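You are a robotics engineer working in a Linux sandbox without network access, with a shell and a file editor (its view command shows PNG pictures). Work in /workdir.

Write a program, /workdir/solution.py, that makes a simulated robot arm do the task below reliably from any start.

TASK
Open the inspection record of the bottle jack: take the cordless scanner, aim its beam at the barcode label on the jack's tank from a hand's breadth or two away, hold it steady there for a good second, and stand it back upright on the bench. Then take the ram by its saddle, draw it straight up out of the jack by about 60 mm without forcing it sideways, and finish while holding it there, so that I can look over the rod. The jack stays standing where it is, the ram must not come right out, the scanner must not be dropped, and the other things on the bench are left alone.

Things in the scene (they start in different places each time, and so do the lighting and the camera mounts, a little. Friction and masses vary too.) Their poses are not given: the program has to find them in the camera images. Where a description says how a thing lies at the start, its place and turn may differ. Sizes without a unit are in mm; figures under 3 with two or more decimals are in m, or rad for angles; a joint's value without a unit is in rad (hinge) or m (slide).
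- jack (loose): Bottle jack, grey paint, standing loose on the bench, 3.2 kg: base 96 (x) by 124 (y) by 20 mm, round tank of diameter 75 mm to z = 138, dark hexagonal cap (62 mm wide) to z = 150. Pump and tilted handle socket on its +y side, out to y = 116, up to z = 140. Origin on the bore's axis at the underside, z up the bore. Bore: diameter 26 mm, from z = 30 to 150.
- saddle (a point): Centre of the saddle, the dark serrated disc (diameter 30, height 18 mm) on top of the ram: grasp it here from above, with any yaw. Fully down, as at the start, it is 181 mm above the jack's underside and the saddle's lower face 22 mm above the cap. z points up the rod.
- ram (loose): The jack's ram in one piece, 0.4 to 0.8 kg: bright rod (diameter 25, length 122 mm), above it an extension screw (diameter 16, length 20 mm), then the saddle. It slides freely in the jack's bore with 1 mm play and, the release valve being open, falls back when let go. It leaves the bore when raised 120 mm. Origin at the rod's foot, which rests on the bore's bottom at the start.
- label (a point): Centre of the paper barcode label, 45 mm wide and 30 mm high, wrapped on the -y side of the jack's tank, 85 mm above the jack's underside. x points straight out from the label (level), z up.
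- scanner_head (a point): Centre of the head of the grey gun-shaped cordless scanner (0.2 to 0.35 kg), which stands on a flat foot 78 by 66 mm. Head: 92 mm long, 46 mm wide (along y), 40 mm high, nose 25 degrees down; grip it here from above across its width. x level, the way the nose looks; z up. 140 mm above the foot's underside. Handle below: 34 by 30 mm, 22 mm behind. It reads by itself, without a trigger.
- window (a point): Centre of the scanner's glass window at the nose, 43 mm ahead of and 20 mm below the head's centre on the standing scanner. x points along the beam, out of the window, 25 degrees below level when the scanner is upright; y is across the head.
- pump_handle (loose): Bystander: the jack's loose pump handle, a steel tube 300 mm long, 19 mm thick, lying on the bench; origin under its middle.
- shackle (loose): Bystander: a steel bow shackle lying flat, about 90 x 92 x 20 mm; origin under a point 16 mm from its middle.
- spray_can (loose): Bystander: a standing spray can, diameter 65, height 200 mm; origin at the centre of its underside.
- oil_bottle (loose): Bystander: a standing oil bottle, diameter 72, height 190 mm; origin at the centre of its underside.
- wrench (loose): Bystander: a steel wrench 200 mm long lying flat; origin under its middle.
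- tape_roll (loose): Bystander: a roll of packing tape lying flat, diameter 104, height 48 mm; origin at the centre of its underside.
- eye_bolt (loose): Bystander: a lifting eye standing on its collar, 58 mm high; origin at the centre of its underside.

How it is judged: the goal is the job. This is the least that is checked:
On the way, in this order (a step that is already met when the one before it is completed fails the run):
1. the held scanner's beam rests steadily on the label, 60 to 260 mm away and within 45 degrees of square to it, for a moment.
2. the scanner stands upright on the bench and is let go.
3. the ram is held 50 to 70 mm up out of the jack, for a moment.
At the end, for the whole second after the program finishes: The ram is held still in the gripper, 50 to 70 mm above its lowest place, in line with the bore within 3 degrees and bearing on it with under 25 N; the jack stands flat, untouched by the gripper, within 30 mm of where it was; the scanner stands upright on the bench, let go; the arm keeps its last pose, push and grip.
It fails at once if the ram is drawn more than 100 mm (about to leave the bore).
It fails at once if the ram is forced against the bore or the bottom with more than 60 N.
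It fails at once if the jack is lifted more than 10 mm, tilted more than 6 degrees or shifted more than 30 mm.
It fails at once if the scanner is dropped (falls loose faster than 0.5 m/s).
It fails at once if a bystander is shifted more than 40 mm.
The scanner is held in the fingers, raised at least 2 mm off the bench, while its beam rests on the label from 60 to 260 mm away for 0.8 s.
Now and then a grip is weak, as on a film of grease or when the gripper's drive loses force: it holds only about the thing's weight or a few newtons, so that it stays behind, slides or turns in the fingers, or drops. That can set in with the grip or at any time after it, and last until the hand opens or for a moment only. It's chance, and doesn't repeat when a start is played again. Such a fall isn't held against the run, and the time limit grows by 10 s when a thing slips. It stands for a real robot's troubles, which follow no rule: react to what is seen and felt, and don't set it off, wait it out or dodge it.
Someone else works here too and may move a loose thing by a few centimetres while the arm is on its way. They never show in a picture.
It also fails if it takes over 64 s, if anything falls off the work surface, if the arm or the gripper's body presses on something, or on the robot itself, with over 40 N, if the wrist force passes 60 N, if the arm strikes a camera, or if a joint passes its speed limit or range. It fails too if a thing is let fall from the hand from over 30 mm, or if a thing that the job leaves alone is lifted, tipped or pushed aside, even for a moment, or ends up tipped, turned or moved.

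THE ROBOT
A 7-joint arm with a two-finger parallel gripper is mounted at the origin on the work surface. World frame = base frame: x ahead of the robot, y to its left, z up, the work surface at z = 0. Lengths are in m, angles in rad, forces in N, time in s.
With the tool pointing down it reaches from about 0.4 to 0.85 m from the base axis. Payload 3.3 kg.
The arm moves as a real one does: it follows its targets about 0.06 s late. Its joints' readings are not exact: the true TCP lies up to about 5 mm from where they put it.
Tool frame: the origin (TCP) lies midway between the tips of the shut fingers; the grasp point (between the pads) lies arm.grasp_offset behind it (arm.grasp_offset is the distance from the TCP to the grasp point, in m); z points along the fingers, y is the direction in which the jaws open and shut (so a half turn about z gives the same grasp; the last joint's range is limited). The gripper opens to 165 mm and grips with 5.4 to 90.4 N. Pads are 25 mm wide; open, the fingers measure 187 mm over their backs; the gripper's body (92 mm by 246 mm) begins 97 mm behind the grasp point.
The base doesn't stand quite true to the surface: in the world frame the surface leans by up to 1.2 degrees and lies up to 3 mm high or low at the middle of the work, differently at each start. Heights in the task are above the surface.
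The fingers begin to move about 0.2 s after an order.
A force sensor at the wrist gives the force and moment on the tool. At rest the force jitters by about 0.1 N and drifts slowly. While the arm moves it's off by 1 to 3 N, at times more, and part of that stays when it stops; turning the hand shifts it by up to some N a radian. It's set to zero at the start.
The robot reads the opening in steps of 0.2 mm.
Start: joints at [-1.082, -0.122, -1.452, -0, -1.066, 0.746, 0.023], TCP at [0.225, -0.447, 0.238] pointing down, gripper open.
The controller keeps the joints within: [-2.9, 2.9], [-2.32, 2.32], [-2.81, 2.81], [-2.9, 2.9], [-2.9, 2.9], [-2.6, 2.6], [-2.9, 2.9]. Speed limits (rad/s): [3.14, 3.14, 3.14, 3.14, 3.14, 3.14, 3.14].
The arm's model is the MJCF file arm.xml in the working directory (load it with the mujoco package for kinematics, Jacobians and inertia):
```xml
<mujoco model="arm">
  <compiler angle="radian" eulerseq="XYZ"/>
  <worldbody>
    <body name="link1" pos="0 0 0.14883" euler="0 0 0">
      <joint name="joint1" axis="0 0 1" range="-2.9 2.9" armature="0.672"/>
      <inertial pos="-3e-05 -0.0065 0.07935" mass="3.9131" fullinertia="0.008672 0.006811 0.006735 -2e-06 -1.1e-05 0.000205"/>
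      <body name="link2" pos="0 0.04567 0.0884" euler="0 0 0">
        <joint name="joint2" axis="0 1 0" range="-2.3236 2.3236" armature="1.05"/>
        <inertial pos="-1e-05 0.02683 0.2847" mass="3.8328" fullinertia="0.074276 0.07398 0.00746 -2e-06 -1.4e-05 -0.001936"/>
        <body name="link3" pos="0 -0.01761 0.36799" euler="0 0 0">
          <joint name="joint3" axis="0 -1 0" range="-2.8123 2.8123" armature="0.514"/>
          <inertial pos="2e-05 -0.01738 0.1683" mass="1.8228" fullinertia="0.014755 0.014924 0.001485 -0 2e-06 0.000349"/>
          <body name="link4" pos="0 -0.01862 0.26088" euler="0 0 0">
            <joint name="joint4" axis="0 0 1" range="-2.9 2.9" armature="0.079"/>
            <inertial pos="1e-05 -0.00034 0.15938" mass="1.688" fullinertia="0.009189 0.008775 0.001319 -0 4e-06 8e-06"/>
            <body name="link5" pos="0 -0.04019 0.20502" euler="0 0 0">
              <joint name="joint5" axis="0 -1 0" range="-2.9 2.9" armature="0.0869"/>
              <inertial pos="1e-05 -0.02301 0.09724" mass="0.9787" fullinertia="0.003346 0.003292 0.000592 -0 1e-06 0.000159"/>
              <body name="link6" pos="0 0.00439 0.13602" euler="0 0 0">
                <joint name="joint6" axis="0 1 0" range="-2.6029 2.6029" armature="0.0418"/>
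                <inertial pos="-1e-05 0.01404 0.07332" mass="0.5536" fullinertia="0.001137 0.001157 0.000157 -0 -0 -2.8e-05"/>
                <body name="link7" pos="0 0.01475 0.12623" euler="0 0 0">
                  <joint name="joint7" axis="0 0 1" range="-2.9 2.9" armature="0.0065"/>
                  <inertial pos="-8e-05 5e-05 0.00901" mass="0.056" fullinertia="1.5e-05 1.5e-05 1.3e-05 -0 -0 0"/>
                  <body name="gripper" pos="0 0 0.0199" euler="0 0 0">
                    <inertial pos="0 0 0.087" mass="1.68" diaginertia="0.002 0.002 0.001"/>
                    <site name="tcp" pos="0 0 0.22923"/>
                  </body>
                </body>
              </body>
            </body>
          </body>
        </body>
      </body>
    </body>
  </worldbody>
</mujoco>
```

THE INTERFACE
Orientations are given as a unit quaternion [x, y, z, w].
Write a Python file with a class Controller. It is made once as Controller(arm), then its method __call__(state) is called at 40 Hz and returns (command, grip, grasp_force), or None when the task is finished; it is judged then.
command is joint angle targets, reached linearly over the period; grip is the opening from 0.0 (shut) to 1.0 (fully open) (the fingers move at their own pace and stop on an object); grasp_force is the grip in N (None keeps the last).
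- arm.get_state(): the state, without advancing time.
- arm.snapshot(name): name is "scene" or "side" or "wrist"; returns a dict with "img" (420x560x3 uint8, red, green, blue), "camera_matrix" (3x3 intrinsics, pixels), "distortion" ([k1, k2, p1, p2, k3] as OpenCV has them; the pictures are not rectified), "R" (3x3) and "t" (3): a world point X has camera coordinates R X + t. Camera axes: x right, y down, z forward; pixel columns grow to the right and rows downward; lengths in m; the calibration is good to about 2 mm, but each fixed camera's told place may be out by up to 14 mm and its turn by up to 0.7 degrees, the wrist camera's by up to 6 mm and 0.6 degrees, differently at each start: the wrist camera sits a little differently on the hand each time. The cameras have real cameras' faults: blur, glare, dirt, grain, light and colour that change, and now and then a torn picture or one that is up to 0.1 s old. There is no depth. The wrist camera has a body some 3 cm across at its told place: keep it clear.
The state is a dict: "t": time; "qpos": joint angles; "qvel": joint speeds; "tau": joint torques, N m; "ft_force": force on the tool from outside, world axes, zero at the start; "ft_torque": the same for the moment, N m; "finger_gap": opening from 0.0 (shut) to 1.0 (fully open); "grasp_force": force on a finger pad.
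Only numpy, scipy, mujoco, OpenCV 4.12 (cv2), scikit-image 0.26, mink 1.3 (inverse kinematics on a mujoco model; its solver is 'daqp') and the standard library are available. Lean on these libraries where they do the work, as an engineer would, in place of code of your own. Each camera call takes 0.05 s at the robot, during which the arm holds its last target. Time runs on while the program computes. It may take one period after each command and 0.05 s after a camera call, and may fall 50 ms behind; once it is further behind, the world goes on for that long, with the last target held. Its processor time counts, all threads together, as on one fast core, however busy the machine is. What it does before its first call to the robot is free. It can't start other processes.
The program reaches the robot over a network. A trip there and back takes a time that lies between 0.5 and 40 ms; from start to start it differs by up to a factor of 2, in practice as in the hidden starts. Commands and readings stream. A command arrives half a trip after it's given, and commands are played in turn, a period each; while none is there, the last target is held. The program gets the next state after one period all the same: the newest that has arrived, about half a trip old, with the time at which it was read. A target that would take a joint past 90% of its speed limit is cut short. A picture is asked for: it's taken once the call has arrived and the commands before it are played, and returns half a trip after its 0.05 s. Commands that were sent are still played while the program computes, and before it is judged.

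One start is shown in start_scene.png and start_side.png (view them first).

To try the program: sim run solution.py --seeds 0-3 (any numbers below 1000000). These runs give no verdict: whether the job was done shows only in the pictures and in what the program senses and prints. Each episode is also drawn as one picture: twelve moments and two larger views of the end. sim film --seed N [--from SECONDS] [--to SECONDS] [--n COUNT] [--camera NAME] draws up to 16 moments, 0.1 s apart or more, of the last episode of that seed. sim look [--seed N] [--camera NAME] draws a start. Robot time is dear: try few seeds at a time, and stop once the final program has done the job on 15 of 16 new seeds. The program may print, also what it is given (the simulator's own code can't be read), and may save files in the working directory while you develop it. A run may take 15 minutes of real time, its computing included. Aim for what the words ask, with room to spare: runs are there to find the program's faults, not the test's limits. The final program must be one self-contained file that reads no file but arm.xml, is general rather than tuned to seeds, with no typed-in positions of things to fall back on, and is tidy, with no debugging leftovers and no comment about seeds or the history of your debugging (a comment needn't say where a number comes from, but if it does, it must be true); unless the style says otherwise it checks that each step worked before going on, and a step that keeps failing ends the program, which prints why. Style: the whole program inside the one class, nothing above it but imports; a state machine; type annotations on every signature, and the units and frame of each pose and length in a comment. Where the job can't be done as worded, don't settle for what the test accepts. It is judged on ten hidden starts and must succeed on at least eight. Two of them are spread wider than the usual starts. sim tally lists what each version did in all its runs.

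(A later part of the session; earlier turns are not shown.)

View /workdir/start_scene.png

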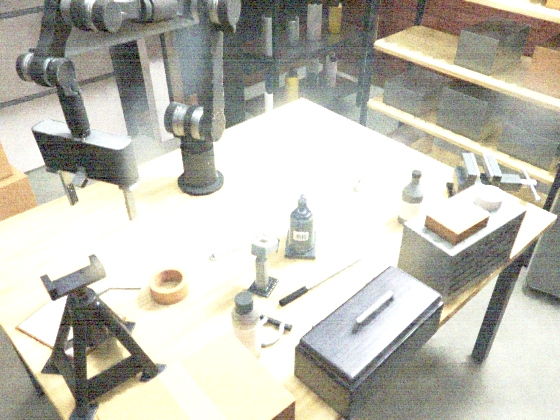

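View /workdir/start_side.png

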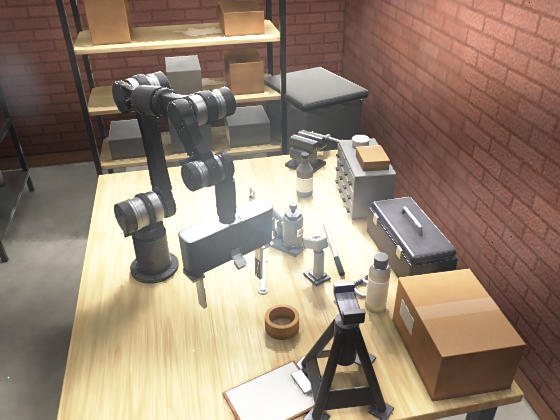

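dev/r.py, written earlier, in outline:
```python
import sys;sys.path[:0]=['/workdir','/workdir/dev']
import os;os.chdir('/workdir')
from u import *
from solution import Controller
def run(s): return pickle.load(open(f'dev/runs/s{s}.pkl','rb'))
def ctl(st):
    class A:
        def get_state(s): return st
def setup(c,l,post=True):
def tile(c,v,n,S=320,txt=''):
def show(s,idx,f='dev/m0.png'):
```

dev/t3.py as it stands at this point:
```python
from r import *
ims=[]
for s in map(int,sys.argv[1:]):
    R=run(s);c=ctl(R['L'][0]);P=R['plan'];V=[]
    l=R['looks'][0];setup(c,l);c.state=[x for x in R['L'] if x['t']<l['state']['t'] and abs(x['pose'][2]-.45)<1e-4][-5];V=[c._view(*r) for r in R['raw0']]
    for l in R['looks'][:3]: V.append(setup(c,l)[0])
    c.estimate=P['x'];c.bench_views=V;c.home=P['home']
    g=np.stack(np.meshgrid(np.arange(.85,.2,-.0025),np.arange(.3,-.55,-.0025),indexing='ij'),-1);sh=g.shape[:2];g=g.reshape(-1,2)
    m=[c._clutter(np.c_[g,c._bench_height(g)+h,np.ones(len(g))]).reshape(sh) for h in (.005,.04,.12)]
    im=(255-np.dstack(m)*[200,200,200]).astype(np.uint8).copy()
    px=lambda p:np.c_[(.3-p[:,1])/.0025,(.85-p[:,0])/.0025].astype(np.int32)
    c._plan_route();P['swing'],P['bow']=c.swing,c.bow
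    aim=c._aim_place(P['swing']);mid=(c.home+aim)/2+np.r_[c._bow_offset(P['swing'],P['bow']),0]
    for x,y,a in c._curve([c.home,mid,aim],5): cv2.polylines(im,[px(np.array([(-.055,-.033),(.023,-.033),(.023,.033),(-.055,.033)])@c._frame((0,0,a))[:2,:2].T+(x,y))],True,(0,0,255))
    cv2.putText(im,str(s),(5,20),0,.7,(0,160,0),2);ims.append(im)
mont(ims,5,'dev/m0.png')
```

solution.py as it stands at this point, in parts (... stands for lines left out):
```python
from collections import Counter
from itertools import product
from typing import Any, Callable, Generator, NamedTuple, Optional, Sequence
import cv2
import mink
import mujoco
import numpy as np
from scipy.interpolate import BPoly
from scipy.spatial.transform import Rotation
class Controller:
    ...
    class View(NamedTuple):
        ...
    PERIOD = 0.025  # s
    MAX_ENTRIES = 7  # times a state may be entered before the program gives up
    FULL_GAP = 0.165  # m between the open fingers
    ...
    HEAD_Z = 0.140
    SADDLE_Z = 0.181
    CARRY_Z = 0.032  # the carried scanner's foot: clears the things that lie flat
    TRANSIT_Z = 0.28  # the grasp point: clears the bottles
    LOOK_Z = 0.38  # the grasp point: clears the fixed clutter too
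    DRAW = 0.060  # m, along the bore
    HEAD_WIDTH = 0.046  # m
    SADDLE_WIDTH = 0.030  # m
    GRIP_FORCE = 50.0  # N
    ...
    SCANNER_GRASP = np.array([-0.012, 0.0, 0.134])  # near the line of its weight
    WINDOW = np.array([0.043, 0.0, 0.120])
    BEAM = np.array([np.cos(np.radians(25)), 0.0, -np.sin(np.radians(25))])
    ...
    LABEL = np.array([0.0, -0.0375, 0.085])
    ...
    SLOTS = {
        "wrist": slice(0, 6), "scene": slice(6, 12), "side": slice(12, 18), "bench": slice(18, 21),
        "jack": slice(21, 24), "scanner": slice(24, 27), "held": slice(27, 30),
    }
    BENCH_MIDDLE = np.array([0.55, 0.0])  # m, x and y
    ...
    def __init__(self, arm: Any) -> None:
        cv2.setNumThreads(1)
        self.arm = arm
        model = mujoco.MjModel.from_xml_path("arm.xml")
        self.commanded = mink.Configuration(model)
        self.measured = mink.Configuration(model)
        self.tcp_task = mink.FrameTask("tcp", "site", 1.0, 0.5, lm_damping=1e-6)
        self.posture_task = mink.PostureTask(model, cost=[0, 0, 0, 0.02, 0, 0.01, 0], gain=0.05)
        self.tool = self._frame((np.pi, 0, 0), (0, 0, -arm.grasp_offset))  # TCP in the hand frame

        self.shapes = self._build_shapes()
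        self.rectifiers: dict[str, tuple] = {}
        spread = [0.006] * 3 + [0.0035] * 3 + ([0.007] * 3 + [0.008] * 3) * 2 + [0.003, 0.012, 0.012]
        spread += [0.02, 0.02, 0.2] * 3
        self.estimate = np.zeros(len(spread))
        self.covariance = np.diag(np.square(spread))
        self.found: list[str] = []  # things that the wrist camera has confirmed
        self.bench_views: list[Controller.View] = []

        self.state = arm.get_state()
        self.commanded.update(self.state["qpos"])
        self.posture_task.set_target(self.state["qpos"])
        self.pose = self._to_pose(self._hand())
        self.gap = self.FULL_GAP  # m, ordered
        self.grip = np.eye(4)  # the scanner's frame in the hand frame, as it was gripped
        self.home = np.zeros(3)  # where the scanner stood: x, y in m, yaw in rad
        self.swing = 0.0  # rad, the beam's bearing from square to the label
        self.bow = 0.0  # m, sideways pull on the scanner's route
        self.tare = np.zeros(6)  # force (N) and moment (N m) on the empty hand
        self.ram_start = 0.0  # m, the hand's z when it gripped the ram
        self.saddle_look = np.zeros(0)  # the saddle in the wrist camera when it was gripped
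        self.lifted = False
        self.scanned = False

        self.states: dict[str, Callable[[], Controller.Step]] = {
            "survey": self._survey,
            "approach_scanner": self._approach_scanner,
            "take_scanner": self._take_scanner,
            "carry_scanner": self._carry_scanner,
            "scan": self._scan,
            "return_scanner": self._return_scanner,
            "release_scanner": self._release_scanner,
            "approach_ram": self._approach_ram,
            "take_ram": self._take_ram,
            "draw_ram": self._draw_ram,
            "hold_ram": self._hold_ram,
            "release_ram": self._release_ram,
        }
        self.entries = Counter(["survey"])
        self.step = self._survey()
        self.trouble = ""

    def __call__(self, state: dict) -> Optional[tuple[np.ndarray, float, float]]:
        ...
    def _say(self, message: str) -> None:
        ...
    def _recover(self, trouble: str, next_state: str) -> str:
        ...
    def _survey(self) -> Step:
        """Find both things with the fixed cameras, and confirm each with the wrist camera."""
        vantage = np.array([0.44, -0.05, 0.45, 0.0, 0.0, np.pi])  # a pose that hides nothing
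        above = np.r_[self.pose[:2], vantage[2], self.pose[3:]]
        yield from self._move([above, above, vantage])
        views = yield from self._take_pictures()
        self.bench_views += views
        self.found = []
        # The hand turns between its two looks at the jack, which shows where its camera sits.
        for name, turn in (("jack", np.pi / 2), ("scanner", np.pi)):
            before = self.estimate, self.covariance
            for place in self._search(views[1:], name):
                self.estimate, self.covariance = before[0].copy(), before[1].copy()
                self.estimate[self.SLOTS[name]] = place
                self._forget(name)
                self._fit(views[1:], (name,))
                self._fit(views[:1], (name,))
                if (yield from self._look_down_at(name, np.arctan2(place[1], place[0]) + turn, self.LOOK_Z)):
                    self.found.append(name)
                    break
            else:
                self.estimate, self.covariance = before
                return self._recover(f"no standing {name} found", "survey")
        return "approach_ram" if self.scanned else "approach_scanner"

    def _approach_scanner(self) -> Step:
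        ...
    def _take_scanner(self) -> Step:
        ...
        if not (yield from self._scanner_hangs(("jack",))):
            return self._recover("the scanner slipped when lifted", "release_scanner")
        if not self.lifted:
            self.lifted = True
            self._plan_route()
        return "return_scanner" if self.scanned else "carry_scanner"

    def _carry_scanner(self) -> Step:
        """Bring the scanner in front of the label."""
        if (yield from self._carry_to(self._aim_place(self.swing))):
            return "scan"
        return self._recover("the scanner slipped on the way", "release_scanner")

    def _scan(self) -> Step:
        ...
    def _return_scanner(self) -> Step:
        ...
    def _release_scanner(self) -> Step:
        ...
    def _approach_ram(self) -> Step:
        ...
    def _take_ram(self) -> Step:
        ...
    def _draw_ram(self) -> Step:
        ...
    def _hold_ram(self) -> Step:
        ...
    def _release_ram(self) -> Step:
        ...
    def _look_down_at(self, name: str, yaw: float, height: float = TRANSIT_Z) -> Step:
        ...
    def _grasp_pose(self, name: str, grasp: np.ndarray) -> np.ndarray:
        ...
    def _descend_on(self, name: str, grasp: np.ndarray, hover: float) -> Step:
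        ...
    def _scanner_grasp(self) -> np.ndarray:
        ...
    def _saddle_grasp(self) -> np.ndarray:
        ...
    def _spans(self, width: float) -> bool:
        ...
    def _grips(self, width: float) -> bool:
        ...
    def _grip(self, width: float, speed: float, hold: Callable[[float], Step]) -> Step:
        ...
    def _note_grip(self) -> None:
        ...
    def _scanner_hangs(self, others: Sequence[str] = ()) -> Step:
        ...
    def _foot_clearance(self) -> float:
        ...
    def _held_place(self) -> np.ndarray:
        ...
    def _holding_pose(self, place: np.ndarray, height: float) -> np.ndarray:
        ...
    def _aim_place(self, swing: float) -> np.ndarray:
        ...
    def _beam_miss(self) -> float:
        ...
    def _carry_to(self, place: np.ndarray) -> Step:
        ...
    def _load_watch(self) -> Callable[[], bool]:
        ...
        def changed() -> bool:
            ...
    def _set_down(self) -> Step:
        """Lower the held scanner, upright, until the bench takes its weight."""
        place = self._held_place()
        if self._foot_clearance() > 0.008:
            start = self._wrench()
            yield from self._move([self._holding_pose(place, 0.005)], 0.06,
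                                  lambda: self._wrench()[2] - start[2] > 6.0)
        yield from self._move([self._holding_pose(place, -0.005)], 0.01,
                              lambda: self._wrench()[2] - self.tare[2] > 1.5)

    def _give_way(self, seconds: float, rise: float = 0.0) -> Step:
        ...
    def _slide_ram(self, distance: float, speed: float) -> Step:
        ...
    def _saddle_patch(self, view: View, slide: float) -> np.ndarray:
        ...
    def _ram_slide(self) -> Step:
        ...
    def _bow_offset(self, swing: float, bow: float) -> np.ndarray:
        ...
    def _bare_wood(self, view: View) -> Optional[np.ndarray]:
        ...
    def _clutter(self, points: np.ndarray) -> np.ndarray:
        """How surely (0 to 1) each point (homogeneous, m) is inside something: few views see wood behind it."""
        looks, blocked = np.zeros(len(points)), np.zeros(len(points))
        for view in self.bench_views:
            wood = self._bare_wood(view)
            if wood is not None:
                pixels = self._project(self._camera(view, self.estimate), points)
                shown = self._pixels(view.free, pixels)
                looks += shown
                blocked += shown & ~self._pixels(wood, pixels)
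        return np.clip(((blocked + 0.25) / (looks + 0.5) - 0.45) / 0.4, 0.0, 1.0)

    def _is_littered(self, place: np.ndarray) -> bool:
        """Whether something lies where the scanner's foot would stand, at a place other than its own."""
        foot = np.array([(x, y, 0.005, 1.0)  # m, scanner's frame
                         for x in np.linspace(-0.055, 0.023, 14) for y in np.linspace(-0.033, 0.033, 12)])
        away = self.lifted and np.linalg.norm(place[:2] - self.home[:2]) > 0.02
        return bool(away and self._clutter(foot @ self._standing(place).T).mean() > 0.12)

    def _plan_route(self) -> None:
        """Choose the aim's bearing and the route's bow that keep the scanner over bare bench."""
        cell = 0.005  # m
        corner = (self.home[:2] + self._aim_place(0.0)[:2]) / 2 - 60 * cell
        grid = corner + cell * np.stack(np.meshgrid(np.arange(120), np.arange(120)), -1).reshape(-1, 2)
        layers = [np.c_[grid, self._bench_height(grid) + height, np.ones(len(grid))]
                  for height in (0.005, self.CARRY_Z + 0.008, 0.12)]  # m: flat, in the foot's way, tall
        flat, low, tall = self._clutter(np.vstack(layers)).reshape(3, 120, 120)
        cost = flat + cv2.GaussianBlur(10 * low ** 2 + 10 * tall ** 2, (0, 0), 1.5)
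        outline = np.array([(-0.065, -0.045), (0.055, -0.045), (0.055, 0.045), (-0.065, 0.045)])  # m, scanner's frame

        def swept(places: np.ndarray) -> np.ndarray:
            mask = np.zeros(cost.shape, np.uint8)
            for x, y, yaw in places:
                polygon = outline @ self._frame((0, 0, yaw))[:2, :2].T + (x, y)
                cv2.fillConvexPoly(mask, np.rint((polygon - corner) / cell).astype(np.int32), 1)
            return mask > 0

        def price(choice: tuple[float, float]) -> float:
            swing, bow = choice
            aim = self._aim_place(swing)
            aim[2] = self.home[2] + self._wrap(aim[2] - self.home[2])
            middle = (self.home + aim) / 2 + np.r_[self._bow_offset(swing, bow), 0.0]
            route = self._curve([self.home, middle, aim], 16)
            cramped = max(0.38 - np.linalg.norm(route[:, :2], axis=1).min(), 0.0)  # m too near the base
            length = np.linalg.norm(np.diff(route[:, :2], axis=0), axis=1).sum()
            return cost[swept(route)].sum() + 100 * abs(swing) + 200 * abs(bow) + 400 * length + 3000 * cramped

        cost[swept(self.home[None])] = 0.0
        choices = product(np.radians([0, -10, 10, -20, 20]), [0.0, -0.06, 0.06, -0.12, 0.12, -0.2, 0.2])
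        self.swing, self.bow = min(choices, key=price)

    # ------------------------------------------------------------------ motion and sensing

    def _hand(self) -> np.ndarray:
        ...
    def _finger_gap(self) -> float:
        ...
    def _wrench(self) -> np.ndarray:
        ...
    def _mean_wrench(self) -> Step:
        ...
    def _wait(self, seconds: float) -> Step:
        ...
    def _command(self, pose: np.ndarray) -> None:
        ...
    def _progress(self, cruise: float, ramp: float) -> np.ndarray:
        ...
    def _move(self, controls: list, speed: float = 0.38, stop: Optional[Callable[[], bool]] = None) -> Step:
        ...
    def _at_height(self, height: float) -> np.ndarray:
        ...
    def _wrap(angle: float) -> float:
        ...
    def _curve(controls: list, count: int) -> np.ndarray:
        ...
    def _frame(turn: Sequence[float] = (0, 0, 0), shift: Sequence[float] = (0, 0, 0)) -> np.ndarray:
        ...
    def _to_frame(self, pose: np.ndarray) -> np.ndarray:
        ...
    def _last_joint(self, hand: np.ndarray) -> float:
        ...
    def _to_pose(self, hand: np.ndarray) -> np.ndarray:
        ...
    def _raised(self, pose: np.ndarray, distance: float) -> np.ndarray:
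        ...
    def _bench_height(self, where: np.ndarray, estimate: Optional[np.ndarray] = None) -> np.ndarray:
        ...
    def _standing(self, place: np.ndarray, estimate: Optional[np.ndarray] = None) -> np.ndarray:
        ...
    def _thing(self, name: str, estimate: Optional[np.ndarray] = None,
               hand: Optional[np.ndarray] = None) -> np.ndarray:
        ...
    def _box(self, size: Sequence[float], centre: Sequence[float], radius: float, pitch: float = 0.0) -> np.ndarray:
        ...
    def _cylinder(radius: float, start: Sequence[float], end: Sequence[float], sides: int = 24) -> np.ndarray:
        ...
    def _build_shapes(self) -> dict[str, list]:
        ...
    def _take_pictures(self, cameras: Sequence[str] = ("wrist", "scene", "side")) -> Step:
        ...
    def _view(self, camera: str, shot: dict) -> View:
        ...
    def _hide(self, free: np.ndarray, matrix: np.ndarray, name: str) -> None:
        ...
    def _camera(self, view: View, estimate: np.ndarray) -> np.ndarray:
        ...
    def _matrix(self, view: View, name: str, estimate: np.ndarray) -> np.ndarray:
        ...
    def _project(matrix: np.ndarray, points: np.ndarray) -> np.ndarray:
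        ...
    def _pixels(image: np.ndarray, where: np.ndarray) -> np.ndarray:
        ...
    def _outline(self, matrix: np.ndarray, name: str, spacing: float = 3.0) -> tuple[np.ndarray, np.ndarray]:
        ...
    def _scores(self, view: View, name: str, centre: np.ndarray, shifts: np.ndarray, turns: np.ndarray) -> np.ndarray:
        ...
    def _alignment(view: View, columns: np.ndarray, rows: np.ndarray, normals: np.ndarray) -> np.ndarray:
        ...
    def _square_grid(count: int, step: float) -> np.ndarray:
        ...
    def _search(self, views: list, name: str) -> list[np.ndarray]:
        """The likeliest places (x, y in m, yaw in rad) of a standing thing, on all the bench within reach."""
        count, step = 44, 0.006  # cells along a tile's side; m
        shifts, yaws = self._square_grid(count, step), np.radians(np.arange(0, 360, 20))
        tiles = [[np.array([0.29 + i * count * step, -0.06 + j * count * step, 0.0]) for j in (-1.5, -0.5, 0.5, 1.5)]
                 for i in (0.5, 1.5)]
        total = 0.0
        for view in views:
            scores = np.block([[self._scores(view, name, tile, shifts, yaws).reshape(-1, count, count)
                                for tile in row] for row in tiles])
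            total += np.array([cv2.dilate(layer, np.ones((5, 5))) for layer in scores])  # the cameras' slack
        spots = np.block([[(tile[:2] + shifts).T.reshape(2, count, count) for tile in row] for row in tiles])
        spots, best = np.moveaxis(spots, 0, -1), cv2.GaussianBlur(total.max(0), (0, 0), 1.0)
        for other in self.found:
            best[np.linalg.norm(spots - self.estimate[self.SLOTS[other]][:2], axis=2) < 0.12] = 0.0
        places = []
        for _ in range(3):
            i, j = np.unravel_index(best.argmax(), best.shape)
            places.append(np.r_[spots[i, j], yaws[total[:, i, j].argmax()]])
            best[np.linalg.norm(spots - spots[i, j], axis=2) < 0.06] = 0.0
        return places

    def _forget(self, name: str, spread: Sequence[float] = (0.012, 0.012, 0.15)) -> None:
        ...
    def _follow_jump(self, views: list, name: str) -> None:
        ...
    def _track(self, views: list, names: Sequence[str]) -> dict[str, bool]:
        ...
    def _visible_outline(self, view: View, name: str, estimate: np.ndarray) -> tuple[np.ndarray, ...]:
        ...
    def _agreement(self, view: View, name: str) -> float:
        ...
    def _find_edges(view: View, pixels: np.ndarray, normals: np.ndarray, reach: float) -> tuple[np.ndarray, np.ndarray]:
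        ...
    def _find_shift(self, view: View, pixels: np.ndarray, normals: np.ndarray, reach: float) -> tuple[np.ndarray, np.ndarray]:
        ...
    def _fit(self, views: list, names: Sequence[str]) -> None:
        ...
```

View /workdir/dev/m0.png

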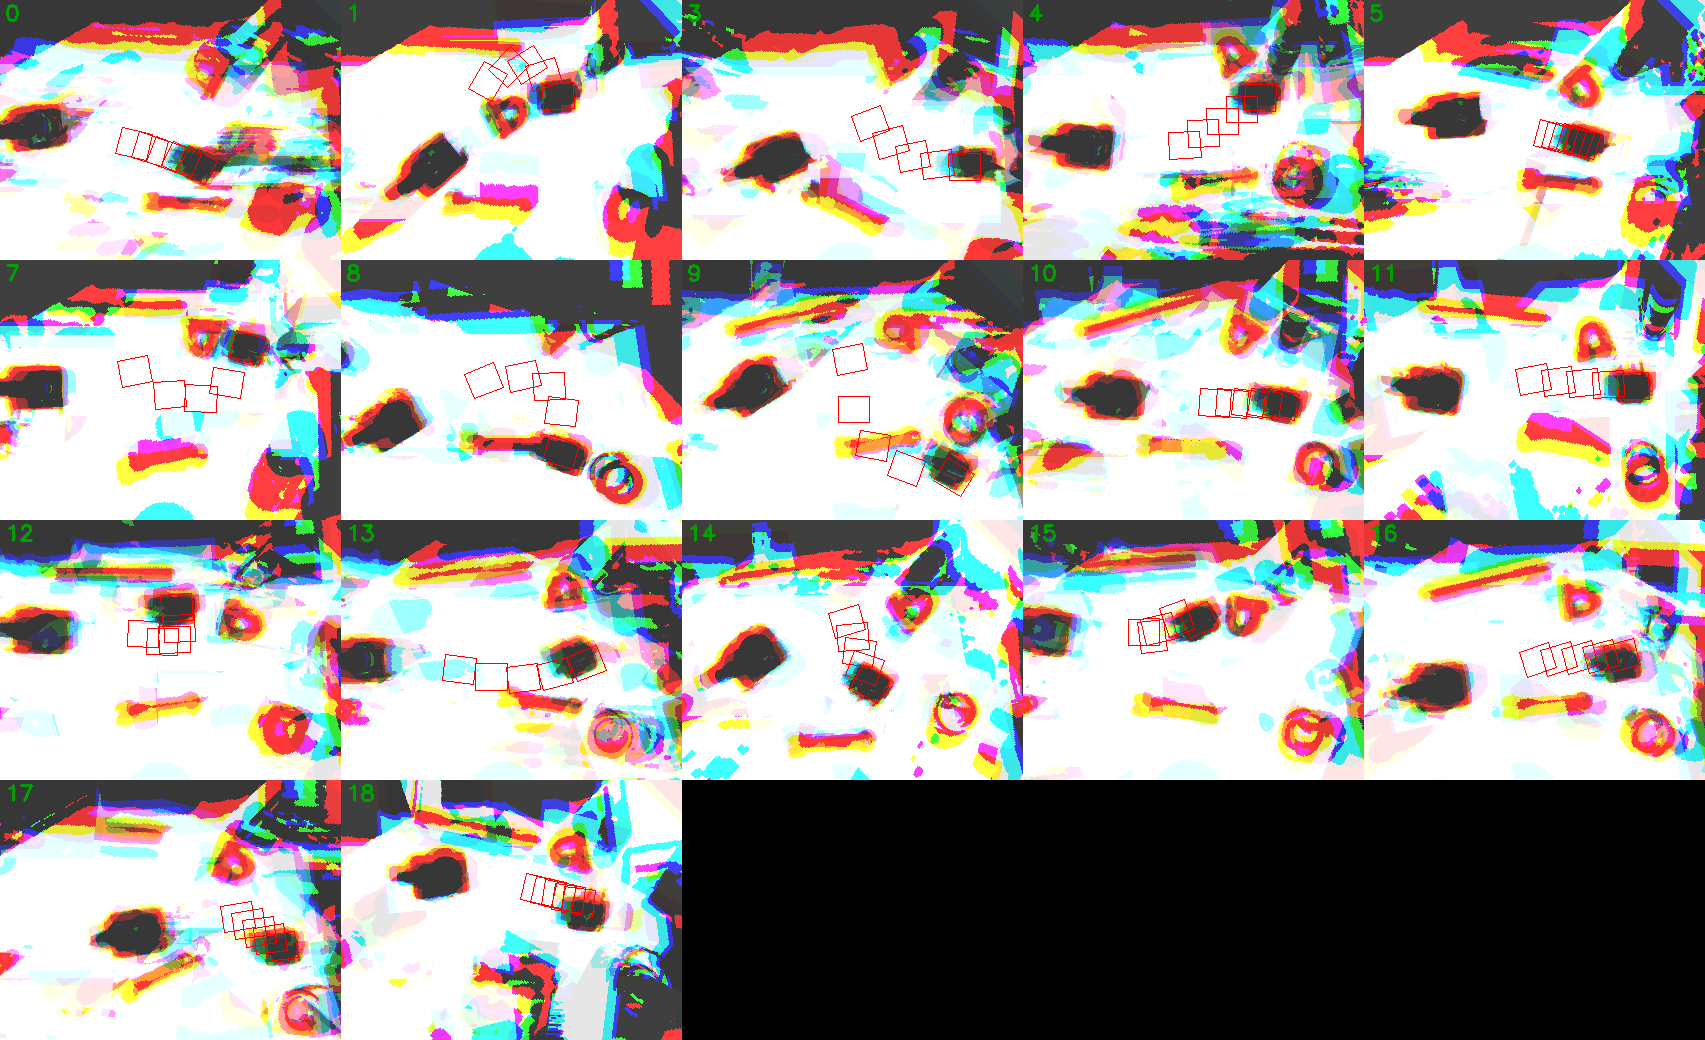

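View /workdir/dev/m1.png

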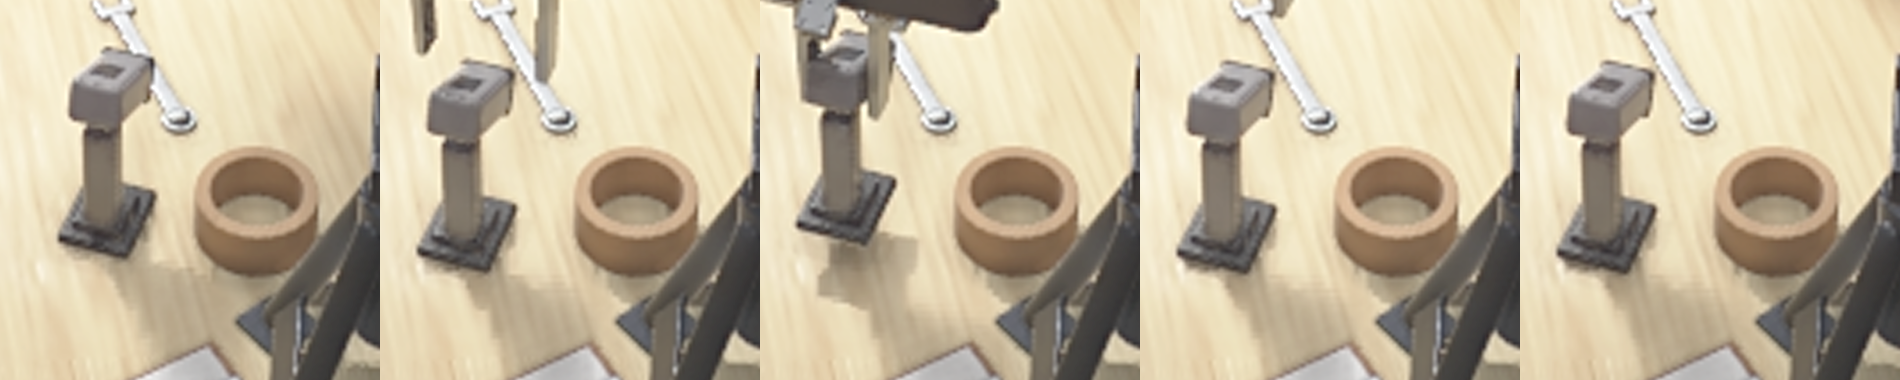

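```bash
cd /workdir; python - <<'E'
s=open('solution.py').read()
def rep(a,b):
    global s
    assert s.count(a)==1,(s.count(a),a)
    s=s.replace(a,b)
rep('''                pixels = self._project(self._camera(view, self.estimate), points)
                shown = self._pixels(view.free, pixels)
''','''                camera, free = self._camera(view, self.estimate), view.free.copy()
                for place in (self.surveyed, self.home):  # the scanner is not in its own way
                    self._hide(free, camera @ self._standing(place), "scanner")
                pixels = self._project(camera, points)
                shown = self._pixels(cv2.erode(free.view(np.uint8), np.ones((11, 11))), pixels) > 0
''')
rep('''        self.home = np.zeros(3)  # where the scanner stood: x, y in m, yaw in rad
''','''        self.surveyed = np.zeros(3)  # where the survey saw the scanner: x, y in m, yaw in rad
        self.home = np.zeros(3)  # where it was first lifted, likewise
''')
rep('''        return "approach_ram" if self.scanned else "approach_scanner"''','''        self.surveyed = self.estimate[self.SLOTS["scanner"]].copy()
        return "approach_ram" if self.scanned else "approach_scanner"''')
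rep("        cost[swept(self.home[None])] = 0.0\n","")
rep("100 * abs(swing) + 200 * abs(bow) + 400 * length + 3000 * cramped","200 * abs(swing) + 500 * abs(bow) + 1000 * length + 5000 * cramped")
rep("self._clutter(foot @ self._standing(place).T).mean() > 0.12)","np.mean(self._clutter(foot @ self._standing(place).T) > 0.5) > 0.08)")
open('solution.py','w').write(s)
t=open('dev/t3.py').read().replace("c.home=P['home']","c.home=P['home'];c.surveyed=R['looks'][1]['post'][24:27]")
open('dev/t3.py','w').write(t)
E
cat > dev/inject.py.slide <<'E'

_Logged = Controller
class Controller(_Logged):
    def _draw_ram(s):
        k=PLAN.pop(0) if PLAN else 0
        s.gap=.04;yield from s._wait(.6);yield from s._move([s._raised(s.pose,k)],.03);yield from s._grip(.03,.013,s._give_way)
        print('INJECT slide',k);yield from s._slide_ram(s.DRAW-k,.03);return 'hold_ram'
E
sed 's#dev/inject.py#dev/inject.py.slide#' dev/goi.sh > dev/gos.sh; bash dev/gos.sh 1 '[.008,.003]';  python dev/r.py 1 | grep slide
cd dev; python t3.py 0 1 3 4 5 7 8 9 10 11 12 13 14 15 16 17 18
```

View /workdir/dev/m0.png

```text
seed 1: ran (55.3 s, 2.47 s of it while the program computed)
  peaks (forces smoothed over 0.04 s; joint_speed as a share of its limit): {'wrist_N': 6.08, 'joint_speed': 0.75}
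  printed:
     20.2 s: label scanned, the beam 2 mm from its centre
    INJECT slide 0.008
     41.0 s: the ram slipped; going to 'release_ram'
    INJECT slide 0.003
     54.0 s: holding the ram 56 mm up
    dev/runs/1799224513557803323.pkl
seed 1 drawn, picture: /workdir/pics/film_29_1.png
1 run
slide 0.008 ncc 0.985 F [ 0.2305  0.0052 -4.8098 -0.0519 -0.0451  0.0124]
slide 0.008 ncc 0.985 F [-0.0191  0.0326 -4.9663 -0.0491 -0.033   0.0009]
slide 0.008 ncc 0.985 F [ 0.2112 -0.1098 -4.9018 -0.0367 -0.0254  0.012 ]
slide 0.003 ncc 0.989 F [-0.2162  0.0377 -4.4381 -0.0015  0.0005 -0.0091]
slide 0.0035 ncc 0.99 F [-0.2439  0.3177 -4.6527 -0.0062  0.0003 -0.0228]
```

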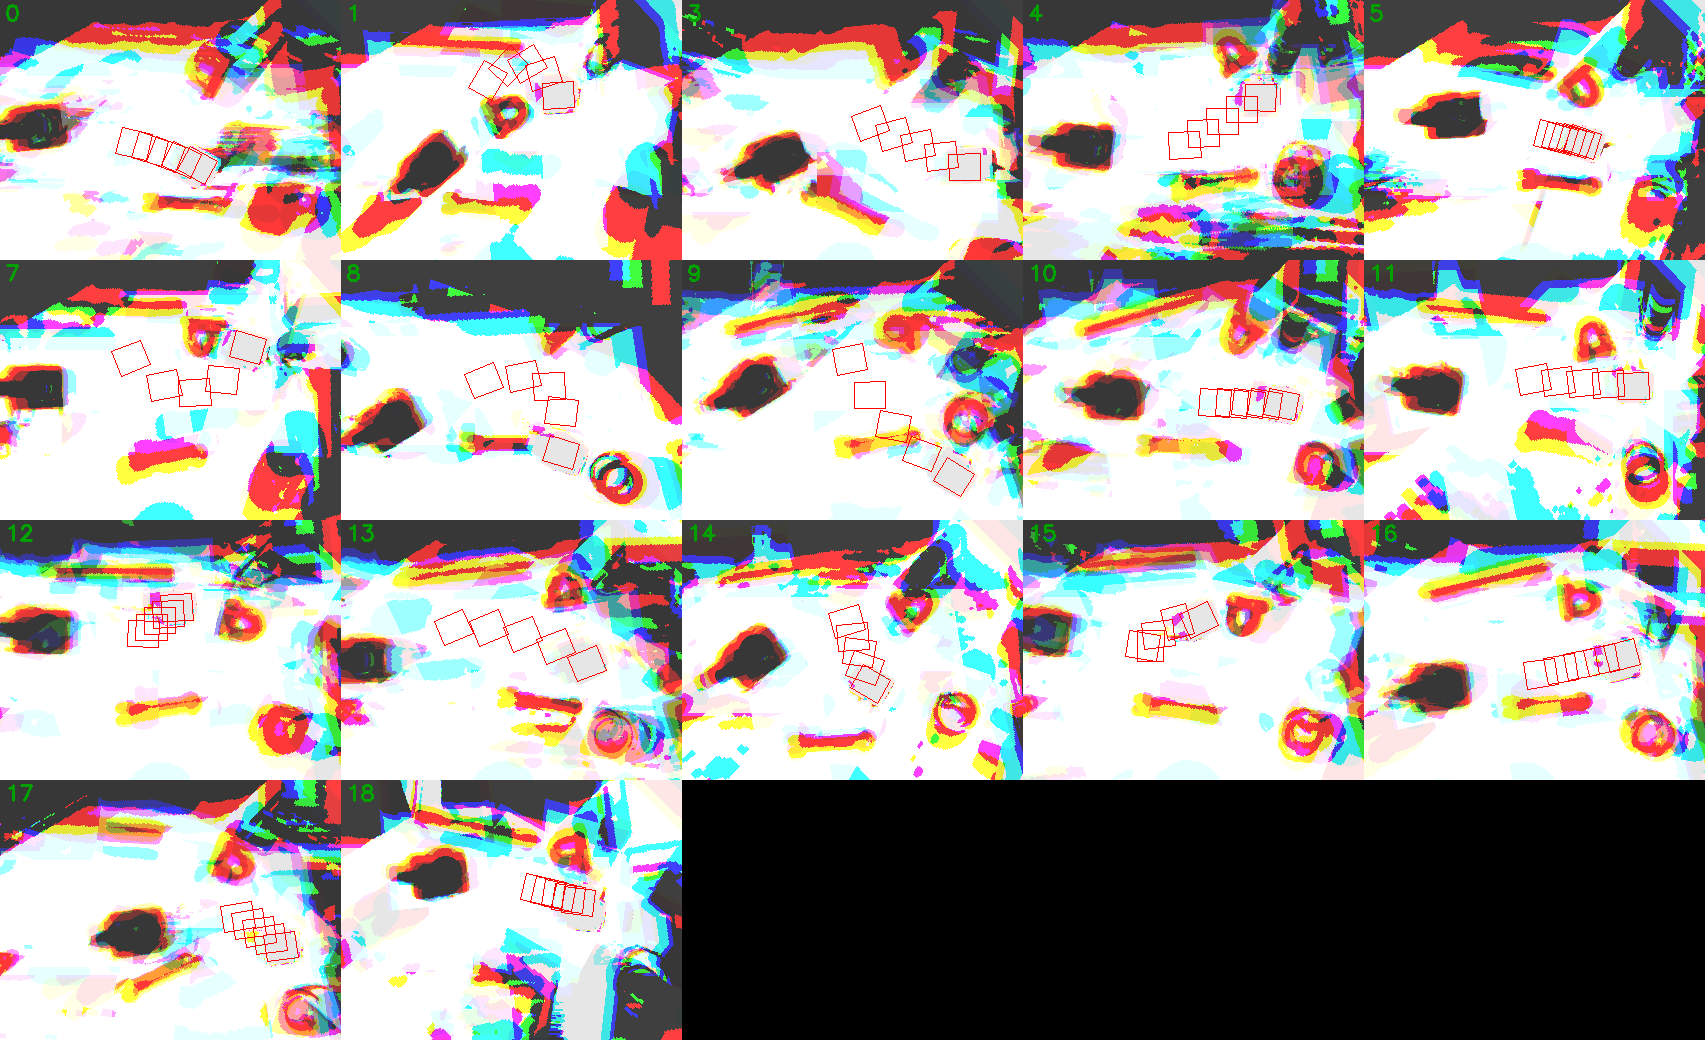

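```bash
cd /workdir; python - <<'E'
s=open('solution.py').read()
def rep(a,b):
    global s
    assert s.count(a)==1,(s.count(a),a)
    s=s.replace(a,b)
rep('''        yield from self._move([self._holding_pose(place, -0.005)], 0.01,
                              lambda: self._wrench()[2] - self.tare[2] > 1.5)
''','''
        def stands() -> bool:
            push = self._wrench()[2] - self.tare[2]  # N; a weak grip can't push, only shed the weight
            return push > (1.5 if self._foot_clearance() > -0.004 else -1.0)

        yield from self._move([self._holding_pose(place, -0.035)], 0.012, stands)
''')
rep("count, step = 44, 0.006","count, step = 50, 0.006")
rep('''        tiles = [[np.array([0.29 + i * count * step, -0.06 + j * count * step, 0.0]) for j in (-1.5, -0.5, 0.5, 1.5)]
                 for i in (0.5, 1.5)]
''','''        tiles = [[np.array([x, y, 0.0]) for y in (-0.5, -0.2, 0.1, 0.4)] for x in (0.35, 0.65)]  # middles, m
''')
open('solution.py','w').write(s)
E
cd dev; cat > t5.py <<'E'
from r import *
import time
for s in map(int,sys.argv[1:]):
    R=run(s);c=ctl(R['L'][0]);l=R['looks'][0];c.state=[x for x in R['L'] if x['t']<l['state']['t'] and abs(x['pose'][2]-.45)<1e-4][-5];V=[c._view(*r) for r in R['raw0']]
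    x=R['looks'][1]['post'];o=[];t=time.process_time()
    for n in('jack','scanner'):
        P=c._search(V[1:],n);sc=[sum(c._scores(v,n,p,c._square_grid(9,.003),np.zeros(1)).max() for v in V[1:])/2 for p in P]
        d=P[0]-x[c.SLOTS[n]];o.append(f'{n} err {np.linalg.norm(d[:2])*1e3:.0f}mm {np.degrees(c._wrap(d[2])):.0f}deg {np.round(sc,2)}')
        c.estimate[c.SLOTS[n]]=P[0];c._forget(n);c._fit(V[1:],(n,));c.found.append(n)
    L=R['L'];i=next(i for i,l in enumerate(L) if l['ph']=='_carry_scanner');w=np.mean([np.r_[l['ft_force'],l['ft_torque']]-l['tare'] for l in L[i-4:i]],0);y=L[i]['pose'][5]
    print(s,*o,f'{time.process_time()-t:.1f}s com ahead {np.dot([w[4],-w[3]],[np.cos(y),np.sin(y)])/-w[2]*1e3:.0f} W {-w[2]:.1f}')
E
python t5.py 0 1 2 3 4 5 7 8 9 10 11 12 13 14 15 16 17 18; awk 'length>120{print FILENAME": "FNR}' ../solution.py
```

```text
0 jack err 16mm -7deg [0.75 0.51 0.4 ] scanner err 13mm -1deg [0.86 0.47 0.46] 1.1s com ahead -0 W 3.1
1 jack err 11mm -0deg [0.82 0.43 0.38] scanner err 6mm 6deg [0.66 0.4  0.4 ] 1.1s com ahead 5 W 3.6
2 jack err 7mm 7deg [0.74 0.5  0.38] scanner err 11mm -5deg [0.82 0.46 0.42] 1.1s com ahead -1 W 2.2
3 jack err 21mm -0deg [0.85 0.46 0.41] scanner err 11mm 8deg [0.81 0.45 0.42] 1.1s com ahead 0 W 2.6
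4 jack err 9mm 7deg [0.8  0.45 0.4 ] scanner err 7mm -9deg [0.74 0.43 0.4 ] 1.1s com ahead 5 W 2.5
5 jack err 8mm -4deg [0.83 0.47 0.37] scanner err 13mm 8deg [0.74 0.41 0.4 ] 1.1s com ahead 4 W 3.3
7 jack err 16mm -1deg [0.83 0.47 0.38] scanner err 13mm 6deg [0.56 0.43 0.37] 1.1s com ahead 2 W 3.5
8 jack err 14mm 9deg [0.72 0.36 0.38] scanner err 7mm 7deg [0.77 0.45 0.41] 1.1s com ahead -1 W 2.5
9 jack err 23mm 9deg [0.74 0.44 0.43] scanner err 18mm 1deg [0.85 0.5  0.44] 1.1s com ahead -1 W 2.9
10 jack err 25mm 3deg [0.81 0.48 0.45] scanner err 19mm 1deg [0.87 0.43 0.44] 1.1s com ahead -4 W 2.4
11 jack err 21mm -10deg [0.7  0.44 0.43] scanner err 20mm 9deg [0.57 0.44 0.38] 1.1s com ahead 5 W 3.4
12 jack err 7mm 2deg [0.73 0.47 0.37] scanner err 9mm 7deg [0.79 0.37 0.36] 1.1s com ahead -3 W 2.9
13 jack err 11mm -3deg [0.83 0.53 0.43] scanner err 12mm 8deg [0.79 0.47 0.44] 1.1s com ahead -1 W 3.6
14 jack err 20mm 4deg [0.79 0.44 0.41] scanner err 18mm 0deg [0.65 0.36 0.4 ] 1.1s com ahead 7 W 3.3
15 jack err 11mm -11deg [0.7  0.39 0.4 ] scanner err 9mm 5deg [0.82 0.44 0.4 ] 1.1s com ahead 4 W 3.2
16 jack err 9mm -8deg [0.79 0.45 0.35] scanner err 15mm -4deg [0.76 0.39 0.38] 1.1s com ahead -2 W 3.5
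17 jack err 12mm -9deg [0.73 0.46 0.42] scanner err 8mm 2deg [0.88 0.45 0.46] 1.1s com ahead -0 W 3.1
18 jack err 20mm -7deg [0.77 0.48 0.37] scanner err 20mm -3deg [0.8  0.43 0.35] 1.1s com ahead -1 W 3.0
../solution.py: 515
../solution.py: 780
../solution.py: 937
../solution.py: 968
```

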